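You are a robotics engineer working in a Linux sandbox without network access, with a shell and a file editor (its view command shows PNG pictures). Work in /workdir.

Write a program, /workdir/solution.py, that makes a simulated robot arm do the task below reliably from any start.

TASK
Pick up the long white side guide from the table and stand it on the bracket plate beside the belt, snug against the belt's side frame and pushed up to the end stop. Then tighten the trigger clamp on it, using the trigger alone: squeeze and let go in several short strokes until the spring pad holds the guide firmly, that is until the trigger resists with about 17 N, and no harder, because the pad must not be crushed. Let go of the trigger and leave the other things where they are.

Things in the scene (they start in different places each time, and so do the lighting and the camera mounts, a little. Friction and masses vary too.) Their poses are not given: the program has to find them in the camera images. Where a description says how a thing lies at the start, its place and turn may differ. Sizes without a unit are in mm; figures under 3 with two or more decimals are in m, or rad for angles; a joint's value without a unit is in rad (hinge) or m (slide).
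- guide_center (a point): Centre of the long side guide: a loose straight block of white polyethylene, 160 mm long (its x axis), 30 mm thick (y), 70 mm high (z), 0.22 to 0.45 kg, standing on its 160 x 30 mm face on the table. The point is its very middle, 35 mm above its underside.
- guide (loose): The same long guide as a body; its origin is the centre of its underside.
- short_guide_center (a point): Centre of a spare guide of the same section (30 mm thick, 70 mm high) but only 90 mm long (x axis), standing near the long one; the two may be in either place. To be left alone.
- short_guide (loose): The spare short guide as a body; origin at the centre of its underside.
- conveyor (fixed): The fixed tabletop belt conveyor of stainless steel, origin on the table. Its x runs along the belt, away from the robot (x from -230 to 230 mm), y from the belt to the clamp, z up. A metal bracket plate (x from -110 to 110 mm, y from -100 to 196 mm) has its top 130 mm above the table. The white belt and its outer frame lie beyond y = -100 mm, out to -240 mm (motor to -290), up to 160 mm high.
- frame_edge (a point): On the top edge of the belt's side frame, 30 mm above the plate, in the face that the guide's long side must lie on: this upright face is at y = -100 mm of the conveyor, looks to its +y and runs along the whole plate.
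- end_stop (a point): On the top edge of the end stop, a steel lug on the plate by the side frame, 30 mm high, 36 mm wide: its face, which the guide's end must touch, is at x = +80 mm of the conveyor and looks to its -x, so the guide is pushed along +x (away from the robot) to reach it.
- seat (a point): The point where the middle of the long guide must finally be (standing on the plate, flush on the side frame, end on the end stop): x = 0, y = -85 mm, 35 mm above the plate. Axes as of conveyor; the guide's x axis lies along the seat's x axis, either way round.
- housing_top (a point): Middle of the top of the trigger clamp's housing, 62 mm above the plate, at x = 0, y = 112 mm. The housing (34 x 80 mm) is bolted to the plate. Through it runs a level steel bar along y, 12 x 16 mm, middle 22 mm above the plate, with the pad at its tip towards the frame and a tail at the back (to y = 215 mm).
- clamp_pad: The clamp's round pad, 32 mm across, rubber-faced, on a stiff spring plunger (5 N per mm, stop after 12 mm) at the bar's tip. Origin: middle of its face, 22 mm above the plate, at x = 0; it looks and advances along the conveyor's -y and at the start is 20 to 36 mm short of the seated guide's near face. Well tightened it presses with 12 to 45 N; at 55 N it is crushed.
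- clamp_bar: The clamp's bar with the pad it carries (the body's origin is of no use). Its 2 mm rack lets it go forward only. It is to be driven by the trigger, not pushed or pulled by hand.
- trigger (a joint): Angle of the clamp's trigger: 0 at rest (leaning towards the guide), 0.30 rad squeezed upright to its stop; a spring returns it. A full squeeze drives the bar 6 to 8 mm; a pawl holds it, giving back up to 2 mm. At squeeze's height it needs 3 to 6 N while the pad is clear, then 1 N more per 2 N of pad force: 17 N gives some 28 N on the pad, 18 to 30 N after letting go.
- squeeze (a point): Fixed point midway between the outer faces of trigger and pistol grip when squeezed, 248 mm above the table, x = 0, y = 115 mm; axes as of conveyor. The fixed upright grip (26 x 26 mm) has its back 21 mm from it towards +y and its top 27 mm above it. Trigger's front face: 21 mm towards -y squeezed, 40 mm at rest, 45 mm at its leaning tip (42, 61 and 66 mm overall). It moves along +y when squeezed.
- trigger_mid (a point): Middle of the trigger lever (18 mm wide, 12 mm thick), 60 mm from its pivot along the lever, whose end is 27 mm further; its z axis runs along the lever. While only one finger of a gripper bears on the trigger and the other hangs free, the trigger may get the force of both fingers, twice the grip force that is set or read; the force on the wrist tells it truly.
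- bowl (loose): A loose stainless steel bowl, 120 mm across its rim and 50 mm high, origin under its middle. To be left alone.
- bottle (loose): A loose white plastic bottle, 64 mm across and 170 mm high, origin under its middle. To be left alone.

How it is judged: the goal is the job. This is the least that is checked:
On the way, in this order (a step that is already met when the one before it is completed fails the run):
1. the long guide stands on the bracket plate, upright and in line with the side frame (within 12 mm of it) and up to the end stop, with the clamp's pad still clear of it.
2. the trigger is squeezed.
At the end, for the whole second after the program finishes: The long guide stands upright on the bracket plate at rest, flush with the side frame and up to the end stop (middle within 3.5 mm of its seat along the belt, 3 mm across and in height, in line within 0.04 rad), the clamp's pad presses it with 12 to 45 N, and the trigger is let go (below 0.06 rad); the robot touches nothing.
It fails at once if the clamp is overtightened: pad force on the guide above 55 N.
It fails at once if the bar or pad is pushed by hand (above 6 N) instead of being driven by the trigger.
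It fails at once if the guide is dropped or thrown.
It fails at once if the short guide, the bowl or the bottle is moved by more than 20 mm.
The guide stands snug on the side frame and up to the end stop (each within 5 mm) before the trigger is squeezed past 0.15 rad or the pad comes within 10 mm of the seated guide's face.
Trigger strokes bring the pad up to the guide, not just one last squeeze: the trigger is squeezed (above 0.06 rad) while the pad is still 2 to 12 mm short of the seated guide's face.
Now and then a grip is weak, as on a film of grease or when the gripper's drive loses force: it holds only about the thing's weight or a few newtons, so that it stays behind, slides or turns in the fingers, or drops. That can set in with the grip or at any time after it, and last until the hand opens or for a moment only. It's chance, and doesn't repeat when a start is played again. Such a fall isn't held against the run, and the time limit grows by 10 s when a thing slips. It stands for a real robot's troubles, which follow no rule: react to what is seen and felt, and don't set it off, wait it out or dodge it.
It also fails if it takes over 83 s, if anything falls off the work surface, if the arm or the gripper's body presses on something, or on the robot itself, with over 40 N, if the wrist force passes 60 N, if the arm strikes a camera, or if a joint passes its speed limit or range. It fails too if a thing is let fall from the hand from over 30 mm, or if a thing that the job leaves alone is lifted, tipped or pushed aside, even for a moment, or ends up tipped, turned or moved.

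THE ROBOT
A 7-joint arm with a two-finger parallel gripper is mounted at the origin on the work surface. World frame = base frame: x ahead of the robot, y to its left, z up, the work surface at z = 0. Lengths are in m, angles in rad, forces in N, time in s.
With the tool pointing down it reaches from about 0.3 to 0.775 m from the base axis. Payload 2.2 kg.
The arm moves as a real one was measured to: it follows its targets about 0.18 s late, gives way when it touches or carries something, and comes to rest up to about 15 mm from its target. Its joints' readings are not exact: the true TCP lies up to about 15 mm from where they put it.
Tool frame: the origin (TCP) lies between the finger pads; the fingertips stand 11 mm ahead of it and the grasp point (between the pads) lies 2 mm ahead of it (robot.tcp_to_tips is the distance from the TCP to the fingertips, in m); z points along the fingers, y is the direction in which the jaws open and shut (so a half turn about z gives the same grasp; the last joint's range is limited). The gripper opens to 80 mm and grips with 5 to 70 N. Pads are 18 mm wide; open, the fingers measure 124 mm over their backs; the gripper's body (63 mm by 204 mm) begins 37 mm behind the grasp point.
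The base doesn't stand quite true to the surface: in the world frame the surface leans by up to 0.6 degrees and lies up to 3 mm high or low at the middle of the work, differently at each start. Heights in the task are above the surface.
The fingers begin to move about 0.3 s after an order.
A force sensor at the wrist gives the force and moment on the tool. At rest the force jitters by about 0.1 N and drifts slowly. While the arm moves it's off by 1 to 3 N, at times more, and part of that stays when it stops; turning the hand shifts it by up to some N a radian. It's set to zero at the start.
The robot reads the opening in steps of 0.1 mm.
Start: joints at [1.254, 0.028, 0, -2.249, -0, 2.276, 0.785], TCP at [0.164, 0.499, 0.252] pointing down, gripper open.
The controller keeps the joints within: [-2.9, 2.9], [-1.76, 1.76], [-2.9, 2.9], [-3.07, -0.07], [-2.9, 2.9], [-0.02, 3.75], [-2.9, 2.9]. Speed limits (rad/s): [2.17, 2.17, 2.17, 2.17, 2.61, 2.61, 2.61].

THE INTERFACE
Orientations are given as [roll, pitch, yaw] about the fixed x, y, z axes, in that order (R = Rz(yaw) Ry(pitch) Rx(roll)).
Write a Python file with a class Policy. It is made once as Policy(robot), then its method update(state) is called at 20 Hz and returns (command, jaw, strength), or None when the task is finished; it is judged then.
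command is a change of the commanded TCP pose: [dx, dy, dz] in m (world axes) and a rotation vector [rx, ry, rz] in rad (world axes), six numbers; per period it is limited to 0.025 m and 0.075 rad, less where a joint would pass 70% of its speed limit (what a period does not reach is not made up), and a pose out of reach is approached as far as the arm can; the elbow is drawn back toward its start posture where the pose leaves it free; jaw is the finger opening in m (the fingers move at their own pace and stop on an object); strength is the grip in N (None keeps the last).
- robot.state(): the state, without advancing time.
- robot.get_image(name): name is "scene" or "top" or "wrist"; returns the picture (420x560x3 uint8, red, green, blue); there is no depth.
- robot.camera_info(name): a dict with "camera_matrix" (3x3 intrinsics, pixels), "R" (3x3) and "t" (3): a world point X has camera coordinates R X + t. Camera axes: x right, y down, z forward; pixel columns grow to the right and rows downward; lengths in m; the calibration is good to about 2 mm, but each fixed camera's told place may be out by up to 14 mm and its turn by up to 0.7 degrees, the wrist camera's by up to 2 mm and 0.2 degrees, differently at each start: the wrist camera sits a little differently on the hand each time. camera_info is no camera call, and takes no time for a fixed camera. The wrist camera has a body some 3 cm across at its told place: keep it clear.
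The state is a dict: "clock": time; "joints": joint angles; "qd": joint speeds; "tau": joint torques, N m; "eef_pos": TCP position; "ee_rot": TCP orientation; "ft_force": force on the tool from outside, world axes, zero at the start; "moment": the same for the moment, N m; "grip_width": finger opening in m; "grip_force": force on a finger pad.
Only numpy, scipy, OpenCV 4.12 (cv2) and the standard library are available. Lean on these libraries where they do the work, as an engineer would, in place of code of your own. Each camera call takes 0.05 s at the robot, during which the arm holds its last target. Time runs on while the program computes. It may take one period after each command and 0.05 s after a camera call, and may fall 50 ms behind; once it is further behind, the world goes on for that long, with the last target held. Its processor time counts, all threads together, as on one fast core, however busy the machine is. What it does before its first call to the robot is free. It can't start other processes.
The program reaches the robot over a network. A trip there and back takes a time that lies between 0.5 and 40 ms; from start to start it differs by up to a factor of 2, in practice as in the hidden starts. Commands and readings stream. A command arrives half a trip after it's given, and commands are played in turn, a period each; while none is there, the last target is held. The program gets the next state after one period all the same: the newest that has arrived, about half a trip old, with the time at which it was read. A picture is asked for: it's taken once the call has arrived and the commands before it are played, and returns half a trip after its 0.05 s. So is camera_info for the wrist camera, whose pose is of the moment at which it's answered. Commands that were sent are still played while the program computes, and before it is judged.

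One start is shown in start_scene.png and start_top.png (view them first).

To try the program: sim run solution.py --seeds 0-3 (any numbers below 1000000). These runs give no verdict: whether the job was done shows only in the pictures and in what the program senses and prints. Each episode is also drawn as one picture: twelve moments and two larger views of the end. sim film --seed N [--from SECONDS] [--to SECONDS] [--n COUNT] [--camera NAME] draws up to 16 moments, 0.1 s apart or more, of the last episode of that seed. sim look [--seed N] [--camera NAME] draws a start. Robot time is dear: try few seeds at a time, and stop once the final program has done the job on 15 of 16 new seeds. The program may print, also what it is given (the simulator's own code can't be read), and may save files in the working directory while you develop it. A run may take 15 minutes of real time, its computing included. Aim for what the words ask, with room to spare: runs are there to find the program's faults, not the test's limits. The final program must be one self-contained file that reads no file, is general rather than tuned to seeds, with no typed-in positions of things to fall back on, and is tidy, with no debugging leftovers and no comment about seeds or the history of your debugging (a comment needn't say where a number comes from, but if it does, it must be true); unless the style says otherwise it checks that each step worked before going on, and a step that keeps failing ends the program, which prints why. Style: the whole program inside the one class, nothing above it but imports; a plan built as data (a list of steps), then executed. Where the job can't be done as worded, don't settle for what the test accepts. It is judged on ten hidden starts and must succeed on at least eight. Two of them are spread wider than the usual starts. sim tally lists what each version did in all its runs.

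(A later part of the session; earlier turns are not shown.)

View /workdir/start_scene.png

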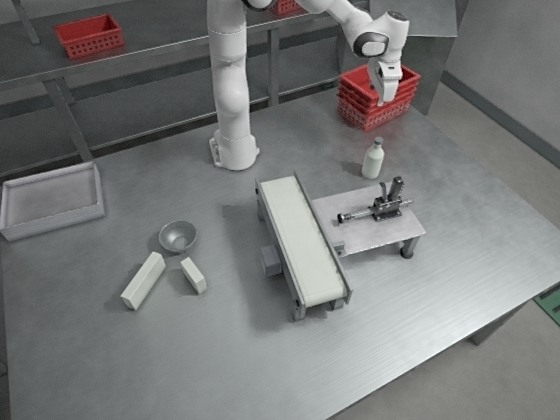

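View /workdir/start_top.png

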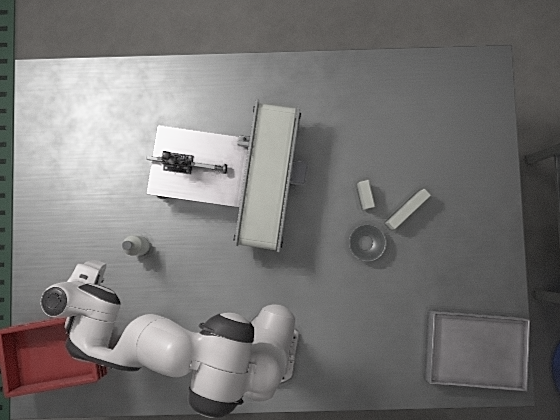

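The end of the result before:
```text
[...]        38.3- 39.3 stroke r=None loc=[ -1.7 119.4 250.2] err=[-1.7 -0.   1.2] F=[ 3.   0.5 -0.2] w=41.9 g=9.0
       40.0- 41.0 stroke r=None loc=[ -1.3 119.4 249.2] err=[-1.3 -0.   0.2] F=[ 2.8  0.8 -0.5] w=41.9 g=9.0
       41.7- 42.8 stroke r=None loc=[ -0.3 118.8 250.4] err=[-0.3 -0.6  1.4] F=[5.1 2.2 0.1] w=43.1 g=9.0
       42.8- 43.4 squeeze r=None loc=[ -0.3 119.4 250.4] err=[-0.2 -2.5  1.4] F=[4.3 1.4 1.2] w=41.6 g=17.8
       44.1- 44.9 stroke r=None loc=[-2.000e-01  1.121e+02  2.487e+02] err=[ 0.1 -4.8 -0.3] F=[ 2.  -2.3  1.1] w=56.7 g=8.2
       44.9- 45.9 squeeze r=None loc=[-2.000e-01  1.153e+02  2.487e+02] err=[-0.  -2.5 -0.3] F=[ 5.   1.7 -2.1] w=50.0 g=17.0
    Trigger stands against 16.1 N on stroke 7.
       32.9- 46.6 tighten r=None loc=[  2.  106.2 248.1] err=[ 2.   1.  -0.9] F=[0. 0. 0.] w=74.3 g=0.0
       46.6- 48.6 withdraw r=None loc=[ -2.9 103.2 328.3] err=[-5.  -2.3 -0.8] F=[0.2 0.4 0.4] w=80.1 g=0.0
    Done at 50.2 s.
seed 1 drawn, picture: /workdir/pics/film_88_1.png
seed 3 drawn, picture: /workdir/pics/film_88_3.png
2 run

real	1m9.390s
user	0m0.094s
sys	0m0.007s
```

```bash
cd /workdir; cat > show.py <<'E'
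import pickle,sys,numpy as np,cv2
from solution import Policy
def load(s): return pickle.load(open(f'data/seed_{s}.pkl','rb'))
c=Policy.__new__(Policy)
def tile(d,i,k=1.5):
    n,im,ci,t=d['shots'][i];im=cv2.resize(im,None,fx=k,fy=k,interpolation=cv2.INTER_CUBIC)
    class V: P=np.array(ci['camera_matrix'])@np.c_[ci['R'],ci['t']]
    for j,e,p in d['fits']:
        if j==i:
            for u in c.project(V,c.apply(c.frame(p),c.sample(e,.005)[0])): cv2.circle(im,tuple(np.rint((u+.5)*k-.5).astype(int)),1,(255,0,0),-1)
    cv2.putText(im,'%.1f'%t,(5,20),0,.6,(255,255,0));return im
if __name__=='__main__':
    k=float(sys.argv[2]) if len(sys.argv)>2 else 1;T=[]
    for s in sys.argv[1].split(','):
        d=load(s);T+=[tile(d,i,k) for i,x in enumerate(d['shots']) if x[0]=='wrist']
    n=4 if k<=1 else 3
    while len(T)%n:T.append(T[0]*0)
    cv2.imwrite('m.png',np.vstack([np.hstack(T[i:i+n]) for i in range(0,len(T),n)])[...,::-1])
E
cat > tr.py <<'E'
from show import *
from scipy.spatial.transform import Rotation as Ro
np.set_printoptions(precision=1,suppress=True,linewidth=200,floatmode='fixed',sign=' ')
d=load(sys.argv[1]);c.conveyor=d['conv'];A=c.axes()
for st,g,ph,jaw,stg,trim,slip,sent,zero in d['log'][::int(sys.argv[4]) if len(sys.argv)>4 else 1]:
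    if float(sys.argv[2])<=st['clock']<=float(sys.argv[3]):
        e=(Ro.from_euler('xyz',st['ee_rot'])*c.pointing_down(g[3]).inv()).as_rotvec()@A
        print('%.2f'%st['clock'],ph[:7],c.local(st['eef_pos'])*1000,'g',c.local(g[:3])*1000,'s',(sent-g[:3])@A*1000,'r',(e*1000).astype(int),'F',(st['ft_force']-zero)@A,'w %.1f/%.1f g %.1f/%.1f'%(st['grip_width']*1000,jaw*1000,st['grip_force'],stg))
E
python3 show.py 1,3 1.3; python3 tr.py 3 7 26.4 3;  python3 tr.py 3 41.6 46.6
```

View /workdir/m.png

View /workdir/pics/film_88_3.png

```text
7.24 grasp [ -43.1 -483.0  232.5] g [ -47.4 -486.3  228.7] s [-0.0 -3.4 -2.4] r [12 -4 -7] F [ 0.2 -0.5 -0.2] w 80.1/50.0 g 0.0/60.0
7.39 grasp [ -43.6 -483.6  231.8] g [ -58.4 -489.9  217.4] s [ 0.6 -4.0  3.1] r [ 13  -3 -14] F [-0.0 -0.3  0.1] w 80.1/50.0 g 0.0/60.0
7.54 grasp [ -47.7 -487.0  227.2] g [ -69.6 -493.6  205.8] s [ 0.7 -3.7  2.9] r [ 12  -1 -17] F [ 0.9 -0.3  0.3] w 79.3/50.0 g 0.0/60.0
7.69 grasp [ -57.3 -493.2  217.2] g [ -73.1 -494.7  192.9] s [ 0.5 -1.2 -4.2] r [ 10  -4 -15] F [-0.6 -1.0 -0.1] w 66.7/50.0 g 0.0/60.0
7.84 grasp [ -68.6 -496.7  203.7] g [ -73.8 -494.7  168.2] s [ 0.8  0.1 -4.4] r [ 13  -1 -12] F [-1.8 -2.5  0.8] w 52.5/50.0 g 0.0/60.0
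7.99 grasp [ -72.8 -494.5  185.3] g [ -74.7 -494.6  137.5] s [ 0.6  0.1 -4.4] r [12  2 -7] F [-1.5 -0.6  1.1] w 50.2/50.0 g 0.0/60.0
8.14 grasp [ -73.3 -491.7  159.3] g [ -75.5 -494.6  109.8] s [ 0.2  0.1 -4.4] r [ 5  6  0] F [-0.5 -0.5  1.1] w 50.0/50.0 g 0.0/60.0
8.29 grasp [ -74.9 -491.2  127.9] g [ -76.0 -494.6   94.0] s [-0.2  0.1 -4.4] r [-1 12  4] F [-1.0  0.5  1.8] w 50.0/50.0 g 0.0/60.0
8.44 grasp [ -77.3 -491.5  100.0] g [ -76.0 -494.6   92.9] s [-0.4 -0.1 -4.4] r [-3 18  5] F [ 0.4 -0.7 -0.1] w 50.0/50.0 g 0.0/60.0
8.59 grasp [ -79.4 -491.4   85.2] g [ -76.0 -494.6   92.9] s [ 2.0 -1.5  0.5] r [-2 21  5] F [ 0.1 -0.3 -0.5] w 50.0/50.0 g 0.0/60.0
8.74 grasp [ -78.7 -492.0   84.5] g [ -76.0 -494.6   92.9] s [ 4.3 -2.9  5.0] r [-1 16  3] F [-0.3  0.0 -0.3] w 50.0/50.0 g 0.0/60.0
8.89 grasp [ -75.5 -493.7   88.3] g [ -76.0 -494.6   92.9] s [ 3.1 -2.3  5.2] r [-3  3  1] F [ 0.2 -0.6 -0.2] w 50.0/50.0 g 0.0/60.0
9.04 grasp [ -73.7 -494.6   91.8] g [ -76.0 -494.6   92.9] s [ 0.5 -1.4  4.3] r [-2 -4  0] F [ 0.0  0.3  0.1] w 50.0/50.0 g 0.0/60.0
9.19 grasp [ -73.6 -494.8   92.3] g [ -76.0 -494.6   92.9] s [-1.7 -1.6  4.0] r [ 0 -7 -1] F [-0.3 -0.4 -0.1] w 50.0/50.0 g 0.0/60.0
9.34 grasp [ -73.9 -495.1   92.1] g [ -76.0 -494.6   92.9] s [-2.0 -1.1  4.3] r [ 2 -8 -3] F [-0.6 -0.3 -0.0] w 50.0/50.0 g 0.0/60.0
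9.49 grasp [ -74.4 -495.6   92.0] g [ -76.0 -494.6   92.9] s [-2.5 -0.9  4.5] r [ 2 -8 -1] F [-0.3 -0.6  0.1] w 50.0/50.0 g 0.0/60.0
9.64 grasp [ -74.5 -495.3   91.8] g [ -76.0 -494.6   92.9] s [-2.9 -0.7  4.7] r [ 0 -4  8] F [-0.3 -0.0  0.1] w 50.0/50.0 g 0.0/60.0
9.79 grasp [ -74.5 -494.8   91.6] g [ -76.0 -494.6   92.6] s [-3.2 -0.5  5.0] r [-1 -1 13] F [-0.1  0.2 -0.1] w 50.0/50.0 g 0.0/60.0
9.94 grasp [ -74.9 -495.0   91.5] g [ -76.1 -494.6   89.1] s [-3.4 -0.7 -0.4] r [ 0 -1 13] F [-0.0 -0.1  0.2] w 50.0/50.0 g 0.0/60.0
10.09 grasp [ -75.6 -495.5   91.1] g [ -76.3 -494.5   82.5] s [-1.1 -0.4  0.6] r [ 1 -1  7] F [ 0.2  0.2 -0.1] w 50.0/50.0 g 0.0/60.0
10.24 grasp [ -76.8 -494.6   89.0] g [ -76.5 -494.5   74.3] s [ 0.8 -1.4  1.8] r [ 6  0  0] F [ 0.5 -0.9  0.2] w 50.0/50.0 g 0.0/60.0
10.39 grasp [ -77.1 -493.1   83.9] g [ -76.8 -494.5   65.9] s [ 3.0 -3.7  3.6] r [10  1 -3] F [ 0.0  0.9 -0.2] w 50.0/50.0 g 0.0/60.0
10.54 grasp [ -77.1 -493.5   76.7] g [ -77.0 -494.5   58.6] s [ 3.7 -4.3  3.8] r [ 8 -3 -6] F [ 0.0  0.2  0.6] w 50.0/50.0 g 0.0/60.0
10.69 grasp [ -77.5 -494.1   69.0] g [ -77.1 -494.5   53.9] s [ 3.9 -4.2  3.3] r [ 6 -7 -7] F [-0.2 -0.0 -0.0] w 50.0/50.0 g 0.0/60.0
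10.84 grasp [ -78.1 -493.5   62.0] g [ -77.1 -494.5   52.9] s [ 4.3 -4.0  2.7] r [ 6 -8 -7] F [-0.1  0.4 -0.7] w 50.0/50.0 g 0.0/60.0
10.99 grasp [ -78.6 -492.8   57.3] g [ -77.1 -494.5   52.9] s [ 3.9 -5.4  1.9] r [ 5 -5 -2] F [ 0.2 -0.1 -0.4] w 50.0/50.0 g 0.0/60.0
11.14 grasp [ -78.5 -493.1   56.0] g [ -77.1 -494.5   52.9] s [ 4.2 -5.8  1.1] r [ 1 -2  5] F [ 0.1 -0.0 -0.5] w 50.0/50.0 g 0.0/60.0
11.29 grasp [ -78.0 -493.8   56.1] g [ -77.1 -494.5   52.9] s [ 4.5 -6.1  0.4] r [-2  0  5] F [-0.3  0.0 -0.2] w 50.0/50.0 g 0.0/60.0
11.44 grasp [ -77.8 -494.3   55.7] g [ -77.1 -494.5   52.9] s [ 4.8 -6.0 -0.4] r [-3  0  2] F [-0.3  0.2 -0.2] w 50.0/50.0 g 0.0/60.0
11.59 grasp [ -77.8 -494.6   54.9] g [ -77.1 -494.5   52.9] s [ 5.2 -5.6 -1.0] r [-2  0 -1] F [-0.2  0.1 -0.2] w 50.0/50.0 g 0.0/60.0
11.74 grasp [ -77.6 -494.7   54.1] g [ -77.1 -494.5   52.9] s [ 5.4 -5.4 -1.4] r [ 0  0 -3] F [-0.0  0.3 -0.4] w 50.0/0.0 g 0.0/60.0
11.89 grasp [ -77.4 -494.5   53.4] g [ -77.1 -494.5   52.9] s [ 5.6 -5.2 -1.5] r [ 2 -1 -3] F [ 0.2  0.1 -0.1] w 50.0/0.0 g 0.0/60.0
12.04 grasp [ -77.1 -494.3   53.1] g [ -77.1 -494.5   52.9] s [ 5.6 -5.3 -1.6] r [ 2 -1 -1] F [-0.1  0.0 -0.3] w 45.9/0.0 g 0.0/60.0
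12.19 grasp [ -76.8 -494.0   53.0] g [ -77.1 -494.5   52.9] s [ 5.3 -5.7 -1.6] r [ 0  0  3] F [-0.4  0.6  0.7] w 31.8/0.0 g 0.4/60.0
12.34 grasp [ -76.6 -494.0   53.1] g [ -77.1 -494.5   52.9] s [ 4.6 -6.2 -1.8] r [-1  0  4] F [-0.5  0.4  0.5] w 29.7/0.0 g 59.6/60.0
12.49 carry [ -76.6 -494.0   53.1] g [ -76.8 -494.5   64.0] s [-1.7 -1.9 -1.3] r [-1  0  2] F [ 0.8 -0.2 -0.4] w 29.7/0.0 g 59.6/60.0
12.64 carry [ -76.9 -494.6   53.1] g [ -76.0 -494.6   92.5] s [-1.8 -2.0 -1.1] r [-1  0  0] F [ 1.0 -0.7 -1.8] w 29.7/0.0 g 59.6/60.0
12.79 carry [ -78.0 -494.5   57.6] g [ -74.9 -494.6  131.5] s [-1.9 -2.0 -1.1] r [ 0  9  3] F [ 0.3 -0.3 -5.0] w 29.7/0.0 g 59.6/60.0
12.94 carry [ -75.9 -494.8   81.7] g [ -73.7 -494.7  174.0] s [-2.0 -2.1 -1.1] r [  4  14   5] F [ 2.2  0.5 -4.7] w 29.7/0.0 g 59.6/60.0
13.09 carry [ -72.3 -495.6  124.7] g [ -72.6 -494.7  213.0] s [-1.6 -2.6 -0.7] r [  6  13   6] F [-0.2 -0.2 -3.4] w 29.7/0.0 g 59.6/60.0
13.24 carry [ -70.7 -495.6  172.7] g [ -71.6 -493.8  241.3] s [ 2.7 -5.6  4.3] r [ 7  9  7] F [-1.1 -1.2 -3.1] w 29.7/0.0 g 59.6/60.0
13.39 carry [ -68.8 -496.3  215.0] g [ -69.7 -483.6  252.1] s [-0.6  0.6 -1.6] r [  3   0  14] F [-0.0 -1.4 -1.4] w 29.7/0.0 g 59.6/60.0
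13.54 carry [ -68.0 -493.1  241.8] g [ -66.6 -463.7  252.1] s [ 2.6 -1.7  0.3] r [ 2 -3 26] F [-1.7 -1.7 -3.9] w 29.7/0.0 g 59.6/60.0
13.69 carry [ -64.2 -481.5  247.3] g [ -62.2 -435.8  252.0] s [ 2.5 -1.6  0.4] r [ 5 -2 38] F [-0.8 -1.7 -2.8] w 29.7/0.0 g 59.6/60.0
13.84 carry [ -58.4 -460.3  243.5] g [ -56.8 -401.5  251.9] s [ 2.3 -1.5  0.4] r [  9   7  47] F [-0.2 -2.3 -4.0] w 29.7/0.0 g 59.6/60.0
13.99 carry [ -51.5 -429.1  240.9] g [ -50.7 -362.6  251.8] s [ 2.2 -1.4  0.4] r [ 12  14  55] F [-1.1 -0.9 -3.3] w 29.7/0.0 g 59.6/60.0
14.14 carry [ -44.6 -391.4  241.1] g [ -44.1 -320.6  251.6] s [ 2.0 -1.4  0.4] r [ 12  16  61] F [-2.5 -0.6 -2.8] w 29.7/0.0 g 59.6/60.0
14.29 carry [ -38.6 -349.4  242.2] g [ -37.4 -277.3  251.5] s [ 1.8 -1.3  0.4] r [ 11  16  64] F [ 1.3  0.5 -3.5] w 29.7/0.0 g 59.6/60.0
14.44 carry [ -33.0 -305.4  242.9] g [ -30.6 -234.4  251.4] s [ 1.6 -1.2  0.3] r [ 10  17  66] F [ 0.4  0.1 -4.1] w 29.7/0.0 g 59.6/60.0
14.59 carry [ -27.8 -260.8  243.0] g [ -24.2 -193.5  251.2] s [ 1.4 -1.1  0.3] r [  9  17  64] F [ 0.7 -1.9 -3.2] w 29.7/0.0 g 59.6/60.0
14.74 carry [ -23.0 -217.6  243.0] g [ -18.4 -156.2  251.1] s [ 5.4 -1.6 -0.0] r [  8  17  60] F [-0.6  2.0 -2.5] w 29.7/0.0 g 59.6/60.0
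14.89 carry [ -20.7 -177.7  243.4] g [ -13.4 -124.3  251.0] s [ 3.9 -1.2 -0.6] r [  4  15  54] F [ 0.1 -1.3 -2.6] w 29.7/0.0 g 59.6/60.0
15.04 carry [ -20.0 -142.9  244.6] g [ -9.5 -99.4 251.0] s [ 1.8 -1.1 -1.3] r [  0  12  47] F [-0.9 -1.1 -3.7] w 29.7/0.0 g 59.6/60.0
15.19 carry [ -18.0 -113.8  245.3] g [ -6.9 -83.3 250.9] s [ 1.3 -1.1 -1.5] r [  0   8  36] F [ 1.0  0.1 -2.4] w 29.7/0.0 g 59.6/60.0
15.34 carry [-15.4 -92.1 244.0] g [ -6.1 -77.5 248.3] s [ 3.5 -0.5 -0.6] r [  0   7  23] F [ 0.2  0.6 -4.0] w 29.7/0.0 g 59.6/60.0
15.49 carry [-12.7 -79.2 242.4] g [ -6.5 -77.5 235.8] s [ 0.7 -1.8 -5.3] r [  0   6  13] F [ 0.8  0.1 -2.9] w 29.7/0.0 g 59.6/60.0
15.64 carry [-12.6 -75.8 237.5] g [ -6.7 -77.4 226.1] s [ 1.2 -3.2 -5.0] r [  0  13   8] F [ 1.1 -0.0 -2.1] w 29.7/0.0 g 59.6/60.0
15.79 carry [-11.1 -77.8 226.1] g [ -6.7 -77.4 225.9] s [ 2.4 -3.5 -3.7] r [  0  19   3] F [ 1.2 -0.4 -4.1] w 29.7/0.0 g 59.6/60.0
15.94 carry [ -9.4 -80.2 216.2] g [ -6.7 -77.4 225.9] s [ 3.9 -2.4  2.8] r [ 0 22 -1] F [ 0.8 -1.0 -4.2] w 29.7/0.0 g 59.6/60.0
16.09 carry [ -8.0 -80.0 215.0] g [ -6.7 -77.4 225.9] s [ 3.8 -0.4  4.2] r [ 0 17 -1] F [-0.4 -0.7 -4.2] w 29.7/0.0 g 59.6/60.0
16.24 carry [ -6.5 -78.0 216.6] g [ -6.7 -77.4 225.9] s [ 1.8  0.6  4.3] r [ 0  8  1] F [ 0.7 -0.9 -2.8] w 29.7/0.0 g 59.6/60.0
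16.39 carry [ -6.5 -75.9 218.0] g [ -6.7 -77.4 225.9] s [-0.4 -0.5  4.2] r [ 0  5  4] F [-0.1 -0.9 -3.1] w 29.7/0.0 g 59.6/60.0
16.54 carry [ -6.6 -75.1 218.3] g [ -6.7 -77.4 225.9] s [-0.8 -2.7  4.9] r [-2  4  4] F [ 0.2 -0.6 -3.3] w 29.7/0.0 g 59.6/60.0
16.69 carry [ -6.3 -76.8 218.2] g [ -6.7 -77.4 225.9] s [-0.8 -3.6  5.9] r [-3  4  1] F [ 0.0 -0.9 -3.3] w 29.7/0.0 g 59.6/60.0
16.84 carry [ -5.7 -79.8 218.5] g [ -6.7 -77.4 225.9] s [-1.3 -2.0  6.9] r [-5  3 -3] F [ 0.9  0.0 -3.9] w 29.7/0.0 g 59.6/60.0
16.99 carry [ -5.3 -81.1 219.4] g [ -6.7 -77.4 225.9] s [-1.7 -0.6  7.8] r [-6  1 -5] F [ 0.4 -0.7 -3.4] w 29.7/0.0 g 59.6/60.0
17.14 carry [ -5.3 -79.8 220.5] g [ -6.7 -77.4 225.9] s [-2.2  0.2  8.8] r [-6  0 -3] F [ 0.6 -0.2 -4.0] w 29.7/0.0 g 59.6/60.0
17.29 seat [ -5.4 -77.7 221.5] g [ -6.8 -77.4 225.1] s [-2.3 -0.2  9.7] r [-6 -2  0] F [ 0.1 -0.3  0.1] w 29.7/0.0 g 59.6/60.0
17.44 seat [ -5.4 -76.6 222.4] g [ -6.9 -77.4 221.3] s [-0.4  0.1  7.2] r [-5 -4  0] F [-0.6  0.0  0.4] w 29.7/0.0 g 59.6/60.0
17.59 seat [ -5.3 -76.9 222.5] g [ -7.0 -77.4 215.3] s [-0.0 -0.2  5.7] r [-5 -4 -1] F [-0.2  0.0  0.3] w 29.7/0.0 g 59.6/60.0
17.74 seat [ -6.7 -77.5 220.9] g [ -7.2 -77.4 208.4] s [-0.1 -0.8  5.4] r [-5  0 -3] F [ 0.2 -0.3  1.0] w 29.7/0.0 g 59.6/60.0
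17.89 seat [ -8.3 -78.2 216.2] g [ -7.4 -77.4 201.4] s [ 0.1 -1.3  4.9] r [-6  2 -4] F [-0.9  0.2  0.7] w 29.7/0.0 g 59.6/60.0
18.04 seat [ -9.0 -78.5 208.7] g [ -7.6 -77.4 195.5] s [ 0.3 -1.5  4.4] r [-5  3 -4] F [-0.5 -0.6  0.8] w 29.7/0.0 g 59.6/60.0
18.19 seat [ -9.1 -78.7 200.6] g [ -7.7 -77.4 191.9] s [ 0.4 -1.3  3.9] r [-4  3 -5] F [ 0.6 -1.3  0.3] w 29.7/0.0 g 59.6/60.0
18.34 press [ -9.0 -78.6 194.2] g [ -7.7 -77.4 190.7] s [ 0.5 -0.6  3.8] r [-4  3 -5] F [ 0.1  0.5  0.9] w 29.7/0.0 g 59.6/60.0
18.49 press [ -8.8 -78.3 190.6] g [ -7.8 -77.4 189.4] s [ 0.6  0.4  3.8] r [-4  3 -4] F [ 0.0 -0.2  0.6] w 29.7/0.0 g 59.6/60.0
18.64 press [ -8.6 -77.7 189.6] g [ -7.8 -77.4 188.1] s [ 0.7  0.9  3.8] r [-4  2 -4] F [-0.2 -0.1  0.6] w 29.7/0.0 g 59.6/60.0
18.79 press [ -8.5 -76.7 189.1] g [ -7.9 -77.4 186.7] s [ 0.9  0.8  3.8] r [-1  1 -4] F [-0.2  0.1  0.5] w 29.7/0.0 g 59.6/60.0
18.94 press [ -8.5 -76.4 188.0] g [ -7.9 -77.4 185.4] s [ 1.0  0.3  3.8] r [ 0  1 -3] F [-0.1 -0.0  1.0] w 29.7/0.0 g 59.6/60.0
19.09 press [ -8.5 -76.7 186.6] g [ -7.9 -77.4 184.0] s [ 1.2 -0.2  3.8] r [ 0  0 -3] F [-0.4 -0.3  0.3] w 29.7/0.0 g 59.6/60.0
19.24 press [ -8.2 -77.3 185.1] g [ -8.0 -77.4 182.7] s [ 1.3 -0.4  3.8] r [ 0  0 -2] F [-0.5 -0.3  1.6] w 29.7/0.0 g 59.6/60.0
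19.39 press [ -7.7 -77.6 184.9] g [ -8.0 -77.4 181.6] s [ 1.3 -0.3  3.8] r [ 0 -1 -1] F [-0.4 -0.3  1.5] w 29.7/0.0 g 59.6/60.0
19.54 press [ -7.5 -77.6 184.7] g [ -8.0 -77.4 180.6] s [ 1.2 -0.0  3.8] r [ 0 -3 -1] F [-0.4 -0.3  2.0] w 29.7/0.0 g 59.6/60.0
19.69 press [ -7.4 -77.6 184.5] g [ -8.1 -77.4 179.8] s [ 1.1  0.2  3.8] r [ 0 -4  0] F [-0.6 -0.4  2.6] w 29.7/0.0 g 59.6/60.0
19.84 press [ -7.4 -77.5 184.4] g [ -8.1 -77.4 179.1] s [ 1.0  0.4  4.0] r [ 0 -4 -1] F [-0.6 -0.4  2.9] w 29.7/0.0 g 59.6/60.0
19.99 press [ -7.5 -77.5 184.3] g [ -8.1 -77.4 178.5] s [ 0.9  0.5  4.2] r [ 0 -4 -1] F [-0.7 -0.4  3.2] w 29.7/0.0 g 59.6/60.0
20.14 press [ -7.5 -77.4 184.2] g [ -8.1 -77.4 178.0] s [ 0.9  0.5  4.4] r [ 0 -4 -1] F [-0.9 -0.5  3.2] w 29.7/0.0 g 59.6/60.0
20.29 press [ -7.5 -77.4 184.2] g [ -8.1 -77.4 177.5] s [ 0.8  0.5  4.6] r [ 0 -4  0] F [-1.0 -0.5  3.4] w 29.7/0.0 g 59.6/60.0
20.44 press [ -7.5 -77.4 184.2] g [ -8.1 -77.4 177.1] s [ 0.7  0.5  4.8] r [ 0 -4  0] F [-1.1 -0.5  3.7] w 29.7/0.0 g 59.6/60.0
20.59 press [ -7.5 -77.4 184.1] g [ -8.2 -77.4 176.7] s [ 0.5  0.5  5.0] r [ 0 -4  0] F [-0.9 -0.5  3.9] w 29.7/0.0 g 59.6/60.0
20.74 press [ -7.5 -77.4 184.1] g [ -8.2 -77.4 176.4] s [ 0.3  0.4  5.3] r [ 0 -3  0] F [-1.3 -0.5  4.0] w 29.7/0.0 g 59.6/60.0
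20.89 press [ -7.5 -77.4 184.1] g [ -8.2 -77.4 176.1] s [ 0.2  0.4  5.5] r [ 0 -3  0] F [-1.1 -0.6  4.2] w 29.7/0.0 g 59.6/60.0
21.04 press [ -7.5 -77.4 184.1] g [ -8.2 -79.2 176.1] s [-0.8 -1.3  5.6] r [ 0 -3  0] F [-1.1 -0.4  4.1] w 29.7/0.0 g 59.6/60.0
21.19 press [ -7.5 -77.7 184.0] g [ -8.2 -81.0 176.2] s [-0.9 -3.0  6.1] r [ 0 -3  0] F [-0.9  0.9  4.2] w 29.7/0.0 g 59.5/60.0
21.34 press [ -7.5 -78.4 184.0] g [ -8.2 -82.7 176.4] s [-1.3 -3.3  6.9] r [ 1 -3  2] F [-2.7  1.4  4.8] w 29.7/0.0 g 59.5/60.0
21.49 press [ -7.5 -79.4 183.8] g [ -8.1 -84.4 176.9] s [-1.3 -3.4  8.6] r [ 2 -2  3] F [-3.9  2.0  6.6] w 29.7/0.0 g 59.5/60.0
21.64 press [ -7.4 -79.8 183.8] g [ -8.1 -85.9 177.7] s [-1.6 -3.5  9.2] r [ 3 -2  5] F [-5.2  2.1  6.9] w 29.7/0.0 g 59.5/60.0
21.79 press [ -7.4 -80.6 183.9] g [ -8.1 -87.4 178.5] s [-2.0 -3.7  8.8] r [ 2 -2  6] F [-4.6  2.1  6.1] w 29.7/0.0 g 59.5/60.0
21.94 press [ -7.4 -80.9 184.0] g [ -8.1 -88.6 179.0] s [-2.3 -3.8  8.7] r [ 2 -2  7] F [-4.2  3.5  5.8] w 29.7/0.0 g 59.5/60.0
22.09 press [ -7.4 -81.0 184.0] g [ -8.1 -89.6 179.5] s [-2.4 -3.9  8.7] r [ 2 -2  7] F [-4.0  3.8  5.4] w 29.7/0.0 g 59.5/60.0
22.24 press [ -7.3 -81.0 184.0] g [ -8.1 -90.5 179.9] s [-2.5 -4.0  8.7] r [ 2 -2  7] F [-3.7  4.4  5.0] w 29.7/0.0 g 59.4/60.0
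22.39 press [ -7.3 -81.0 184.0] g [ -8.1 -91.2 180.2] s [-2.6 -4.1  8.7] r [ 2 -2  7] F [-3.5  5.0  4.8] w 29.7/0.0 g 59.4/60.0
22.54 press [ -7.3 -81.1 184.1] g [ -8.0 -91.8 180.4] s [-2.7 -4.2  8.7] r [ 2 -2  7] F [-3.3  5.5  4.8] w 29.7/0.0 g 59.4/60.0
22.69 press [ -7.3 -81.1 184.1] g [ -8.0 -92.2 180.6] s [-2.9 -4.3  8.7] r [ 2 -2  7] F [-3.2  5.7  4.6] w 29.7/0.0 g 59.4/60.0
22.84 press [ -7.3 -81.1 184.1] g [ -7.0 -91.8 180.8] s [ 0.9 -2.6  9.5] r [ 2 -2  7] F [-2.8  6.1  4.3] w 29.7/0.0 g 59.4/60.0
22.99 press [ -7.3 -81.1 184.1] g [ -5.5 -90.9 180.8] s [ 1.0 -0.9  7.7] r [ 1 -2  7] F [-2.6  5.6  4.3] w 29.7/0.0 g 59.4/60.0
23.14 press [ -7.4 -81.0 184.1] g [ -3.8 -90.2 180.9] s [ 0.9 -0.8  7.7] r [ 1 -2  7] F [-2.2  4.5  4.4] w 29.7/0.0 g 59.4/60.0
23.29 press [ -7.3 -80.9 184.2] g [ -2.1 -89.7 180.9] s [ 1.0 -0.9  7.7] r [ 1 -2  7] F [-3.1  4.3  4.5] w 29.7/0.0 g 59.4/60.0
23.44 press [ -7.3 -80.9 184.3] g [ -0.6 -89.4 181.0] s [ 1.0 -1.0  7.7] r [ 1 -2  7] F [-2.8  4.3  3.8] w 29.7/0.0 g 59.4/60.0
23.59 press [ -7.1 -80.9 184.7] g [  1.0 -89.0 180.7] s [ 1.0 -1.0  7.7] r [ 0 -1  7] F [-2.4  4.2  2.3] w 29.7/0.0 g 59.4/60.0
23.74 press [ -7.1 -80.9 184.9] g [  2.7 -88.7 180.2] s [ 1.0 -1.1  7.7] r [ 0  0  7] F [-2.8  4.4  2.4] w 29.7/0.0 g 59.4/60.0
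23.89 press [ -7.0 -80.9 185.0] g [  4.1 -88.3 179.7] s [ 1.1 -1.1  7.8] r [ 0  2  7] F [-3.8  4.3  3.2] w 29.7/0.0 g 59.4/60.0
24.04 press [ -6.9 -80.8 185.2] g [  5.2 -87.9 179.5] s [ 1.6 -1.0  8.0] r [ 0  5  6] F [-4.8  3.9  3.7] w 29.7/0.0 g 59.5/60.0
24.19 press [ -6.8 -80.7 185.3] g [  6.0 -87.7 179.4] s [ 2.6 -0.8  8.4] r [-1  6  5] F [-6.0  3.5  3.9] w 29.7/0.0 g 59.5/60.0
24.34 press [ -6.8 -80.7 185.3] g [  6.0 -87.8 179.4] s [ 2.5 -0.9  8.8] r [-1  6  5] F [-7.0  3.4  3.9] w 29.7/0.0 g 59.5/60.0
< truncated 102 characters >5] w 29.7/0.0 g 59.5/60.0
24.64 press [ -6.8 -80.6 185.4] g [  3.3 -88.7 179.7] s [ 0.9 -1.7 10.4] r [-1  6  3] F [-7.6  3.5  4.5] w 29.7/0.0 g 59.5/60.0
24.79 press [ -6.8 -80.6 185.4] g [  1.9 -89.1 179.8] s [ 0.9 -1.9 10.4] r [-1  6  3] F [-7.8  3.8  4.5] w 29.7/0.0 g 59.5/60.0
24.94 press [ -6.8 -80.6 185.4] g [  0.5 -89.5 180.0] s [ 0.9 -1.9 10.4] r [-1  6  2] F [-7.6  4.1  4.4] w 29.7/0.0 g 59.5/60.0
25.09 let_go [ -6.8 -80.6 185.4] g [  0.5 -89.5 180.0] s [ 0.9 -1.9 10.4] r [-1  6  2] F [-7.6  4.2  4.5] w 29.7/50.0 g 59.5/60.0
25.24 let_go [ -6.8 -80.6 185.4] g [  0.5 -89.5 180.0] s [ 0.9 -1.8 10.4] r [-1  6  2] F [-7.5  4.4  4.5] w 29.7/50.0 g 59.5/60.0
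25.39 let_go [ -5.5 -82.2 185.7] g [  0.5 -89.5 180.0] s [ 0.9 -1.8 10.4] r [-1  1 -5] F [ 0.3  0.9  4.0] w 33.7/50.0 g 0.0/60.0
25.54 let_go [ -2.3 -89.5 186.5] g [  0.5 -89.5 180.0] s [ 0.9 -1.7 10.5] r [ -2  -8 -19] F [ 0.3 -0.4  3.5] w 47.2/50.0 g 0.0/60.0
25.69 let_go [ -1.9 -90.9 186.5] g [  0.5 -89.5 180.0] s [ 0.7 -0.3 10.5] r [ -2  -9 -22] F [-0.2 -0.1  3.4] w 49.9/50.0 g 0.0/60.0
25.84 let_go [ -1.9 -90.9 186.6] g [ -1.8 -90.9 190.9] s [  2.4   0.6  14.5] r [ -2  -9 -22] F [-0.2  0.0  3.2] w 50.0/50.0 g 0.0/60.0
25.99 let_go [ -0.3 -90.6 188.5] g [ -1.3 -90.9 208.1] s [  2.3   0.9  14.5] r [ -2 -12 -20] F [-0.4  0.2  1.8] w 50.0/50.0 g 0.0/60.0
26.14 let_go [  2.1 -90.4 198.8] g [ -0.8 -90.9 227.4] s [  2.0   1.0  14.7] r [ -2 -14 -19] F [ 0.4  0.5  2.9] w 50.0/50.0 g 0.0/60.0
26.29 let_go [  3.6 -90.4 217.9] g [ -0.5 -90.9 236.5] s [  1.6   1.0  14.9] r [ -2 -14 -18] F [ 0.9  0.2  2.9] w 50.0/50.0 g 0.0/60.0
41.64 stroke [ -0.5 108.3 247.3] g [   0.0  105.4  249.0] s [-3.0 -6.8  4.9] r [-6  9 -8] F [-0.3 -0.0 -0.2] w 64.5/76.0 g 0.0/9.0
41.69 stroke [   0.5  106.2  247.2] g [   0.0  105.4  249.0] s [-2.6 -6.2  5.2] r [ -6   9 -10] F [-1.0 -0.4 -0.7] w 69.4/76.0 g 0.0/9.0
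41.74 stroke [   1.4  104.5  247.2] g [   0.0  105.3  249.0] s [-2.2 -5.3  5.7] r [ -6   9 -12] F [ 0.3 -0.2 -0.0] w 73.6/70.1 g 0.0/9.0
41.79 stroke [   2.0  103.4  247.2] g [   0.0  105.3  249.0] s [-2.5 -4.3  5.9] r [ -6   9 -12] F [ 0.8 -0.1  0.2] w 75.2/66.6 g 0.0/9.0
41.84 stroke [   2.3  102.8  247.4] g [   0.0  105.3  249.0] s [-3.1 -3.2  6.1] r [ -6   8 -13] F [ 0.6 -0.2  0.4] w 75.6/63.2 g 0.0/9.0
41.89 stroke [   2.4  102.8  247.6] g [   0.0  105.3  249.0] s [-3.7 -2.1  6.2] r [ -6   8 -12] F [ 0.5  0.2  0.7] w 75.9/59.7 g 0.0/9.0
41.94 stroke [   2.4  102.8  248.0] g [   0.0  107.1  249.0] s [-4.3  2.1  6.4] r [ -5   8 -12] F [ 0.6  0.5  0.6] w 75.9/56.3 g 0.0/9.0
41.99 stroke [   2.5  102.8  248.5] g [   0.0  107.4  249.0] s [-5.0  2.0  6.3] r [ -5   7 -10] F [ 0.4  0.6  0.4] w 75.9/52.8 g 0.0/9.0
42.04 stroke [   2.4  103.0  248.9] g [   0.0  107.4  249.0] s [-6.0  1.9  6.2] r [-5  6 -9] F [ 0.5  0.2  0.7] w 75.9/49.4 g 0.0/9.0
42.09 stroke [   2.2  103.6  249.3] g [   0.0  107.7  249.0] s [-6.1  2.0  6.2] r [-4  6 -8] F [ 1.3  0.0  0.4] w 75.3/45.9 g 0.0/9.0
42.14 stroke [   1.7  104.8  249.7] g [   0.0  109.4  249.0] s [-4.8  2.8  6.0] r [-3  6 -5] F [ 1.0  0.5  0.2] w 71.9/42.5 g 0.0/9.0
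42.19 stroke [   0.9  106.4  249.9] g [   0.0  111.4  249.0] s [-2.9  3.7  5.7] r [-3  6 -3] F [ 0.7  0.6  0.2] w 67.9/39.0 g 0.0/9.0
42.24 stroke [   0.2  108.1  250.0] g [   0.0  113.3  249.0] s [-2.7  3.7  4.9] r [-2  5  0] F [ 2.6  3.1 -0.7] w 64.1/39.0 g 1.2/9.0
42.29 stroke [ -0.2 109.8 250.2] g [   0.0  115.1  249.0] s [-2.8  3.4  4.7] r [-1  3  2] F [ 4.9  5.6 -4.5] w 60.5/39.0 g 5.3/9.0
42.34 stroke [ -0.3 111.6 250.3] g [   0.0  116.8  249.0] s [-3.1  3.1  4.5] r [ 0  1  4] F [ 5.3  5.8 -5.7] w 57.1/39.0 g 8.3/9.0
42.39 stroke [ -0.3 113.3 250.3] g [   0.0  118.5  249.0] s [-3.5  2.7  4.2] r [ 2 -1  6] F [ 5.2  6.2 -3.2] w 53.7/39.0 g 7.0/9.0
42.44 stroke [ -0.2 115.0 250.3] g [   0.0  119.4  249.0] s [-3.9  2.3  4.0] r [ 4 -4  8] F [ 6.0  5.2 -2.0] w 50.3/39.0 g 8.6/9.0
42.49 stroke [ -0.3 116.7 250.3] g [   0.0  119.4  249.0] s [-4.1  1.7  3.7] r [ 5 -7  8] F [ 6.4  4.4 -3.1] w 47.1/39.0 g 8.8/9.0
42.54 stroke [ -0.3 118.0 250.4] g [   0.0  119.4  249.0] s [-4.5  1.1  3.4] r [ 6 -8  7] F [ 6.1  2.0 -0.5] w 44.5/39.0 g 8.9/9.0
42.59 stroke [ -0.3 118.5 250.4] g [   0.0  119.4  249.0] s [-5.0  0.4  3.0] r [ 6 -9  7] F [ 5.4  2.4 -0.5] w 43.5/39.0 g 9.0/9.0
42.64 stroke [ -0.3 118.7 250.4] g [   0.0  119.4  249.0] s [-5.5 -0.2  2.6] r [ 6 -9  7] F [ 5.4  2.7 -0.5] w 43.2/39.0 g 9.0/9.0
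42.69 stroke [ -0.3 118.8 250.4] g [   0.0  119.4  249.0] s [-5.3 -0.4  2.5] r [ 6 -9  7] F [ 5.1  2.3 -0.1] w 43.1/39.0 g 9.0/9.0
42.74 stroke [ -0.3 118.8 250.4] g [   0.0  119.4  249.0] s [-5.2 -0.5  2.3] r [ 6 -9  6] F [ 5.2  2.3 -0.2] w 43.1/39.0 g 9.0/9.0
42.79 squeeze [ -0.3 118.8 250.4] g [   0.0  119.6  249.0] s [-5.1 -0.7  2.2] r [ 6 -9  6] F [ 4.9  2.0  0.4] w 43.1/30.0 g 9.0/9.7
42.84 squeeze [ -0.3 118.8 250.4] g [   0.0  119.7  249.0] s [-4.9 -0.9  2.1] r [ 6 -9  6] F [ 5.1  2.3  0.6] w 42.9/30.0 g 9.7/10.4
42.89 squeeze [ -0.3 118.8 250.4] g [   0.0  119.9  249.0] s [-4.8 -1.0  2.0] r [ 6 -9  6] F [ 5.2  3.0  0.6] w 42.9/30.0 g 10.4/11.1
42.94 squeeze [ -0.3 118.9 250.4] g [   0.0  120.2  249.0] s [-4.7 -1.1  1.9] r [ 6 -9  6] F [ 4.9  3.0  0.7] w 42.8/30.0 g 11.1/11.8
42.99 squeeze [ -0.3 119.0 250.4] g [   0.0  120.4  249.0] s [-4.7 -1.2  1.8] r [ 6 -9  6] F [ 4.4  3.4  1.0] w 42.6/30.0 g 11.8/12.5
43.04 squeeze [ -0.3 119.2 250.4] g [   0.0  120.6  249.0] s [-4.6 -1.3  1.7] r [ 6 -9  6] F [ 4.3  2.3  1.3] w 42.2/30.0 g 12.5/13.2
43.09 squeeze [ -0.3 119.2 250.4] g [   0.0  120.9  249.0] s [-4.5 -1.5  1.6] r [ 6 -8  5] F [ 5.0  2.8  0.7] w 42.2/30.0 g 13.2/13.9
43.14 squeeze [ -0.3 119.3 250.4] g [   0.0  121.1  249.0] s [-4.4 -1.6  1.5] r [ 6 -8  6] F [ 5.0  2.7  1.1] w 42.0/30.0 g 13.9/14.6
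43.19 squeeze [ -0.3 119.4 250.4] g [   0.0  121.3  249.0] s [-4.3 -1.7  1.4] r [ 5 -7  5] F [ 4.8  2.3  1.5] w 41.7/30.0 g 14.7/15.3
43.24 squeeze [ -0.3 119.4 250.4] g [   0.0  121.5  249.0] s [-4.2 -1.8  1.3] r [ 5 -6  5] F [ 5.2  1.7  1.1] w 41.7/30.0 g 15.3/16.0
43.29 squeeze [ -0.3 119.4 250.4] g [   0.0  121.6  249.0] s [-4.1 -2.0  1.2] r [ 5 -5  5] F [ 4.8  1.9  1.2] w 41.7/30.0 g 16.0/16.7
43.34 squeeze [ -0.3 119.4 250.4] g [   0.0  121.8  249.0] s [-4.0 -2.1  1.1] r [ 4 -5  5] F [ 4.4  1.6  1.3] w 41.7/30.0 g 16.7/17.4
43.39 squeeze [ -0.3 119.4 250.4] g [   0.0  121.9  249.0] s [-3.9 -2.3  1.0] r [ 4 -4  5] F [ 4.1  1.4  1.2] w 41.6/30.0 g 17.4/17.8
43.44 stroke [ -0.3 119.4 250.4] g [   0.0  117.0  249.0] s [-4.1 -7.9  0.5] r [ 4 -4  5] F [ 4.2  1.3  1.2] w 41.6/46.5 g 17.8/9.0
43.49 stroke [ -0.3 119.3 250.4] g [   0.0  117.4  249.0] s [-4.0 -6.7  0.1] r [ 3 -3  5] F [ 3.7  1.8  0.2] w 42.2/51.4 g 9.0/9.0
43.54 stroke [ -0.3 119.2 250.4] g [   0.0  117.8  249.0] s [-3.6 -5.6 -0.3] r [ 3 -3  5] F [ 3.9  0.8  1.4] w 42.2/56.3 g 9.0/9.0
43.59 stroke [ -0.3 119.0 250.3] g [   0.0  118.3  249.0] s [-3.1 -4.5  0.1] r [ 3 -3  5] F [ 2.9  3.6  1.6] w 42.3/61.3 g 9.0/9.0
43.64 stroke [ -0.3 119.0 250.3] g [   0.0  116.2  249.0] s [-3.8 -8.2 -0.3] r [ 3 -2  5] F [ 3.0  3.8  1.6] w 42.3/66.2 g 9.0/9.0
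43.69 stroke [ -0.3 119.0 250.3] g [   0.0  114.2  249.0] s [-4.0 -8.3  2.0] r [ 3 -2  5] F [ 2.9  3.9  1.5] w 42.3/71.1 g 9.0/9.0
43.74 stroke [ -0.3 119.0 250.3] g [   0.0  112.2  249.0] s [-3.6 -8.1  2.2] r [ 3 -2  5] F [ 2.9  3.9  1.8] w 42.3/76.0 g 9.0/9.0
43.79 stroke [ -0.3 118.7 250.3] g [   0.0  110.2  249.0] s [-3.1 -7.8  2.4] r [ 2 -2  4] F [ 2.4  0.3  2.2] w 43.1/76.0 g 5.6/9.0
43.84 stroke [ -0.3 117.3 250.1] g [   0.0  107.7  249.0] s [-2.3 -7.4  2.7] r [ 0  0  2] F [ 1.0 -0.0  0.2] w 46.0/76.0 g 1.0/9.0
43.89 stroke [ -0.3 115.3 249.6] g [   0.0  105.2  249.0] s [-1.5 -6.8  3.1] r [-1  3  0] F [ 0.2  0.3 -0.7] w 50.2/76.0 g 1.1/9.0
43.94 stroke [ -0.2 113.0 249.0] g [   0.0  105.2  249.0] s [-1.4 -6.8  3.1] r [-4  6 -3] F [-0.7 -0.6 -0.5] w 54.8/76.0 g 1.6/9.0
43.99 stroke [   0.2  110.7  248.1] g [   0.0  105.2  249.0] s [-1.5 -6.8  3.2] r [-5  8 -6] F [-0.6 -1.1 -1.2] w 59.5/76.0 g 0.9/9.0
44.04 stroke [   0.6  108.3  247.2] g [   0.0  105.2  249.0] s [-1.7 -6.6  3.3] r [-6  9 -9] F [ 0.5 -0.3 -0.8] w 64.4/76.0 g 0.0/9.0
44.09 stroke [   1.3  106.3  246.9] g [   0.0  105.2  249.0] s [-1.9 -6.2  3.4] r [ -7  10 -12] F [ 0.1  0.4 -0.2] w 69.3/76.0 g 0.0/9.0
44.14 stroke [   2.0  104.9  246.8] g [   0.0  105.2  249.0] s [-2.3 -5.8  3.5] r [ -7  10 -13] F [ 0.3  0.3  0.5] w 73.6/70.1 g 0.0/9.0
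44.19 stroke [   2.4  104.1  246.8] g [   0.0  105.2  249.0] s [-2.8 -5.1  3.7] r [ -7  10 -14] F [ 0.1  0.2  0.3] w 75.2/66.6 g 0.0/9.0
44.24 stroke [   2.6  103.7  246.8] g [   0.0  105.2  249.0] s [-3.3 -4.3  3.9] r [ -7  10 -14] F [ 0.1  0.1  0.7] w 75.6/63.2 g 0.0/9.0
44.29 stroke [   2.6  103.7  246.8] g [   0.0  105.2  249.0] s [-3.9 -3.5  4.0] r [ -7  10 -13] F [-0.0  0.7  0.6] w 75.9/59.7 g 0.0/9.0
44.34 stroke [   2.6  103.8  246.9] g [   0.0  106.9  249.0] s [-4.7  0.2  4.6] r [ -7  10 -13] F [ 0.4  0.3  0.7] w 75.9/56.3 g 0.0/9.0
44.39 stroke [   2.6  103.8  247.0] g [   0.0  107.3  249.0] s [-6.0  0.5  4.5] r [ -7  10 -12] F [ 0.3  0.6  0.7] w 75.9/52.8 g 0.0/9.0
44.44 stroke [   2.6  103.8  247.1] g [   0.0  107.3  249.0] s [-6.4  0.8  4.5] r [ -7  10 -10] F [ 0.1  0.1  0.6] w 75.9/49.4 g 0.0/9.0
44.49 stroke [   2.5  104.2  247.3] g [   0.0  107.6  249.0] s [-6.6  0.9  4.6] r [-6  9 -9] F [ 0.5  0.2  0.6] w 75.3/45.9 g 0.0/9.0
44.54 stroke [   2.0  105.2  247.6] g [   0.0  109.3  249.0] s [-5.5  1.5  4.9] r [-6  9 -7] F [-0.1  0.1  0.2] w 71.9/42.5 g 0.0/9.0
44.59 stroke [   1.2  106.7  247.9] g [   0.0  111.3  249.0] s [-3.8  2.3  5.2] r [-5  9 -4] F [ 0.2 -0.0  0.9] w 67.9/39.0 g 0.0/9.0
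44.64 stroke [   0.5  108.3  248.1] g [   0.0  113.2  249.0] s [-3.1  2.6  3.9] r [-5  9 -2] F [ 0.7  0.2  0.7] w 64.1/39.0 g 0.0/9.0
44.69 stroke [ -0.0 109.9 248.4] g [   0.0  115.0  249.0] s [-3.2  2.4  3.6] r [-4  8  0] F [ 3.3  3.4 -3.2] w 60.5/39.0 g 4.2/9.0
44.74 stroke [ -0.2 111.6 248.6] g [   0.0  116.6  249.0] s [-3.3  2.2  3.6] r [-2  5  2] F [ 4.1  1.1 -1.2] w 57.3/39.0 g 8.4/9.0
44.79 stroke [ -0.2 112.0 248.7] g [   0.0  116.9  249.0] s [-3.1  2.2  3.7] r [-2  4  3] F [ 1.5 -2.0  2.2] w 56.7/39.0 g 8.2/9.0
44.84 stroke [ -0.2 112.0 248.7] g [   0.0  116.9  249.0] s [-3.2  2.2  3.7] r [-2  4  3] F [ 2.0 -2.2  0.8] w 56.7/39.0 g 8.2/9.0
44.89 stroke [ -0.2 112.0 248.7] g [   0.0  116.9  249.0] s [-3.2  2.4  3.7] r [-2  4  3] F [ 2.2 -2.5  1.0] w 56.7/39.0 g 8.2/9.0
44.94 squeeze [ -0.2 112.1 248.7] g [   0.0  116.7  249.0] s [-3.5  1.7  3.6] r [-2  4  3] F [ 1.9 -2.4  1.5] w 56.7/30.0 g 8.2/9.7
44.99 squeeze [ -0.2 112.1 248.7] g [   0.0  116.5  249.0] s [-3.8  1.0  3.5] r [-2  4  3] F [ 2.5 -2.1  1.2] w 56.7/30.0 g 8.8/10.4
45.04 squeeze [ -0.2 112.1 248.7] g [   0.0  116.4  249.0] s [-4.2  0.4  3.5] r [-2  4  3] F [ 2.6 -1.5  1.0] w 56.5/30.0 g 9.4/11.1
45.09 squeeze [ -0.2 112.2 248.7] g [   0.0  116.2  249.0] s [-4.5 -0.1  3.4] r [-2  4  3] F [ 3.2 -1.2 -0.4] w 56.4/30.0 g 10.1/11.8
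45.14 squeeze [ -0.2 112.4 248.7] g [   0.0  116.2  249.0] s [-4.8 -0.5  3.3] r [-1  4  4] F [ 4.1  0.1 -1.9] w 55.9/30.0 g 10.9/12.5
45.19 squeeze [ -0.2 112.6 248.7] g [   0.0  116.2  249.0] s [-5.1 -0.6  3.3] r [-1  3  3] F [ 3.8  0.5 -1.4] w 55.4/30.0 g 11.6/13.2
45.24 squeeze [ -0.2 112.9 248.7] g [   0.0  116.2  249.0] s [-5.2 -0.7  3.3] r [-1  3  3] F [ 4.1  0.7 -1.5] w 54.9/30.0 g 12.3/13.9
45.29 squeeze [ -0.2 113.1 248.7] g [   0.0  116.2  249.0] s [-5.4 -0.6  3.3] r [-1  2  3] F [ 4.1  1.0 -1.6] w 54.3/30.0 g 12.9/14.6
45.34 squeeze [ -0.2 113.4 248.7] g [ -0.0 116.3 249.0] s [-5.4 -0.5  3.4] r [-1  2  3] F [ 4.0  1.8 -1.6] w 53.9/30.0 g 13.6/15.3
45.39 squeeze [ -0.1 113.8 248.7] g [ -0.0 116.5 249.0] s [-5.4 -0.1  3.5] r [ 0  1  3] F [ 4.4  2.5 -1.2] w 52.8/30.0 g 14.4/16.0
45.44 squeeze [ -0.2 114.6 248.7] g [ -0.0 116.6 249.0] s [-5.3 -0.1  3.6] r [ 0  0  3] F [ 4.9  0.1 -0.0] w 51.5/30.0 g 15.0/16.7
45.49 squeeze [ -0.2 114.7 248.7] g [   0.0  116.7  249.0] s [-5.1  0.0  3.7] r [ 0  0  3] F [ 4.5  1.4 -1.3] w 51.2/30.0 g 15.7/17.4
45.54 squeeze [ -0.2 114.8 248.7] g [   0.0  116.8  249.0] s [-5.0  0.1  3.8] r [ 0  0  3] F [ 4.7  1.6 -1.6] w 51.1/30.0 g 16.4/17.5
45.59 squeeze [ -0.2 114.9 248.7] g [   0.0  116.9  249.0] s [-4.8  0.2  3.9] r [ 0  0  3] F [ 4.3  2.2 -1.5] w 50.8/30.0 g 16.6/17.9
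45.64 squeeze [ -0.2 115.1 248.7] g [   0.0  117.1  249.0] s [-4.6  0.3  4.0] r [ 0  0  3] F [ 4.6  1.9 -1.9] w 50.3/30.0 g 16.9/17.9
45.69 squeeze [ -0.2 115.3 248.7] g [   0.0  117.2  249.0] s [-4.4  0.4  4.1] r [ 0  0  3] F [ 5.1  1.7 -1.9] w 50.0/30.0 g 17.0/18.0
45.74 squeeze [ -0.2 115.3 248.7] g [   0.0  117.4  249.0] s [-4.2  0.5  4.3] r [ 0 -1  3] F [ 4.9  1.9 -2.1] w 50.0/30.0 g 17.1/17.9
45.79 squeeze [ -0.2 115.3 248.7] g [   0.0  117.5  249.0] s [-4.0  0.6  4.4] r [ 0 -1  3] F [ 5.1  1.8 -2.2] w 50.0/30.0 g 17.0/17.9
45.84 squeeze [ -0.2 115.3 248.7] g [   0.0  117.7  249.0] s [-3.8  0.7  4.5] r [ 0 -1  3] F [ 5.0  1.7 -2.1] w 50.0/30.0 g 17.0/17.9
45.89 squeeze [ -0.2 115.3 248.7] g [   0.0  117.8  249.0] s [-3.7  0.8  4.5] r [ 0 -1  3] F [ 5.0  1.7 -2.0] w 50.0/30.0 g 17.0/17.9
45.94 stroke [ -0.2 115.3 248.7] g [   0.0  113.5  249.0] s [-3.7 -3.8  4.6] r [ 0 -1  3] F [ 5.0  1.6 -2.1] w 50.0/53.7 g 17.0/9.0
45.99 stroke [ -0.1 115.0 248.7] g [   0.0  113.9  249.0] s [-3.6 -2.6  4.7] r [ 0 -1  2] F [-2.1 -3.4  0.3] w 51.1/57.4 g 9.1/9.0
46.04 stroke [ -0.1 114.7 248.7] g [   0.0  114.3  249.0] s [-3.6 -1.5  4.8] r [ 0  0  2] F [-0.5 -3.4  2.1] w 51.4/61.2 g 9.3/9.0
46.09 stroke [ -0.0 114.5 248.7] g [   0.0  114.8  249.0] s [-3.6 -0.3  4.9] r [ 0  0  2] F [-2.8 -1.0  1.3] w 51.5/64.9 g 9.4/9.0
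46.14 stroke [ -0.1 114.5 248.7] g [   0.0  113.3  249.0] s [-3.6 -3.9  5.0] r [ 0  0  2] F [-1.6 -1.2  0.6] w 51.7/68.6 g 9.4/9.0
46.19 stroke [ -0.1 114.5 248.7] g [   0.0  111.9  249.0] s [-4.1 -6.3  5.1] r [ 0  0  2] F [-1.8 -1.1  1.1] w 51.7/72.3 g 9.4/9.0
46.24 stroke [ -0.1 114.5 248.7] g [   0.0  110.5  249.0] s [-3.8 -6.0  5.3] r [ 0  0  2] F [-1.8 -1.1  1.2] w 51.7/76.0 g 9.4/9.0
46.29 stroke [ -0.0 114.2 248.5] g [   0.0  109.1  249.0] s [-3.4 -5.8  5.5] r [ 0  0  1] F [-0.3 -3.4 -0.7] w 52.2/76.0 g 6.7/9.0
46.34 stroke [ -0.0 113.5 248.2] g [   0.0  107.2  249.0] s [-3.2 -5.6  5.6] r [-1  0  0] F [-0.3  0.3 -0.6] w 54.0/76.0 g 0.8/9.0
46.39 stroke [   0.1  112.2  247.6] g [   0.0  105.4  249.0] s [-3.3 -5.5  5.7] r [-2  1 -1] F [-0.5  0.2 -0.1] w 57.0/76.0 g 0.6/9.0
46.44 stroke [   0.4  110.6  247.0] g [   0.0  105.4  249.0] s [-3.4 -5.4  5.8] r [-3  2 -3] F [-0.4 -0.4 -0.6] w 60.4/76.0 g 0.6/9.0
46.49 stroke [   0.7  109.1  246.6] g [   0.0  105.4  249.0] s [-3.6 -5.2  5.9] r [-3  2 -6] F [ 0.2  0.3  0.5] w 63.9/76.0 g 0.0/9.0
46.54 stroke [   1.3  107.9  246.8] g [   0.0  105.4  249.0] s [-3.8 -5.0  6.1] r [-3  2 -8] F [ 0.1  0.1 -0.2] w 67.6/76.0 g 0.0/9.0
46.59 stroke [   1.7  106.9  247.3] g [   0.0  105.4  249.0] s [-4.0 -4.7  6.2] r [ -3   1 -10] F [ 0.2  0.4  0.0] w 71.3/76.0 g 0.0/9.0
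```

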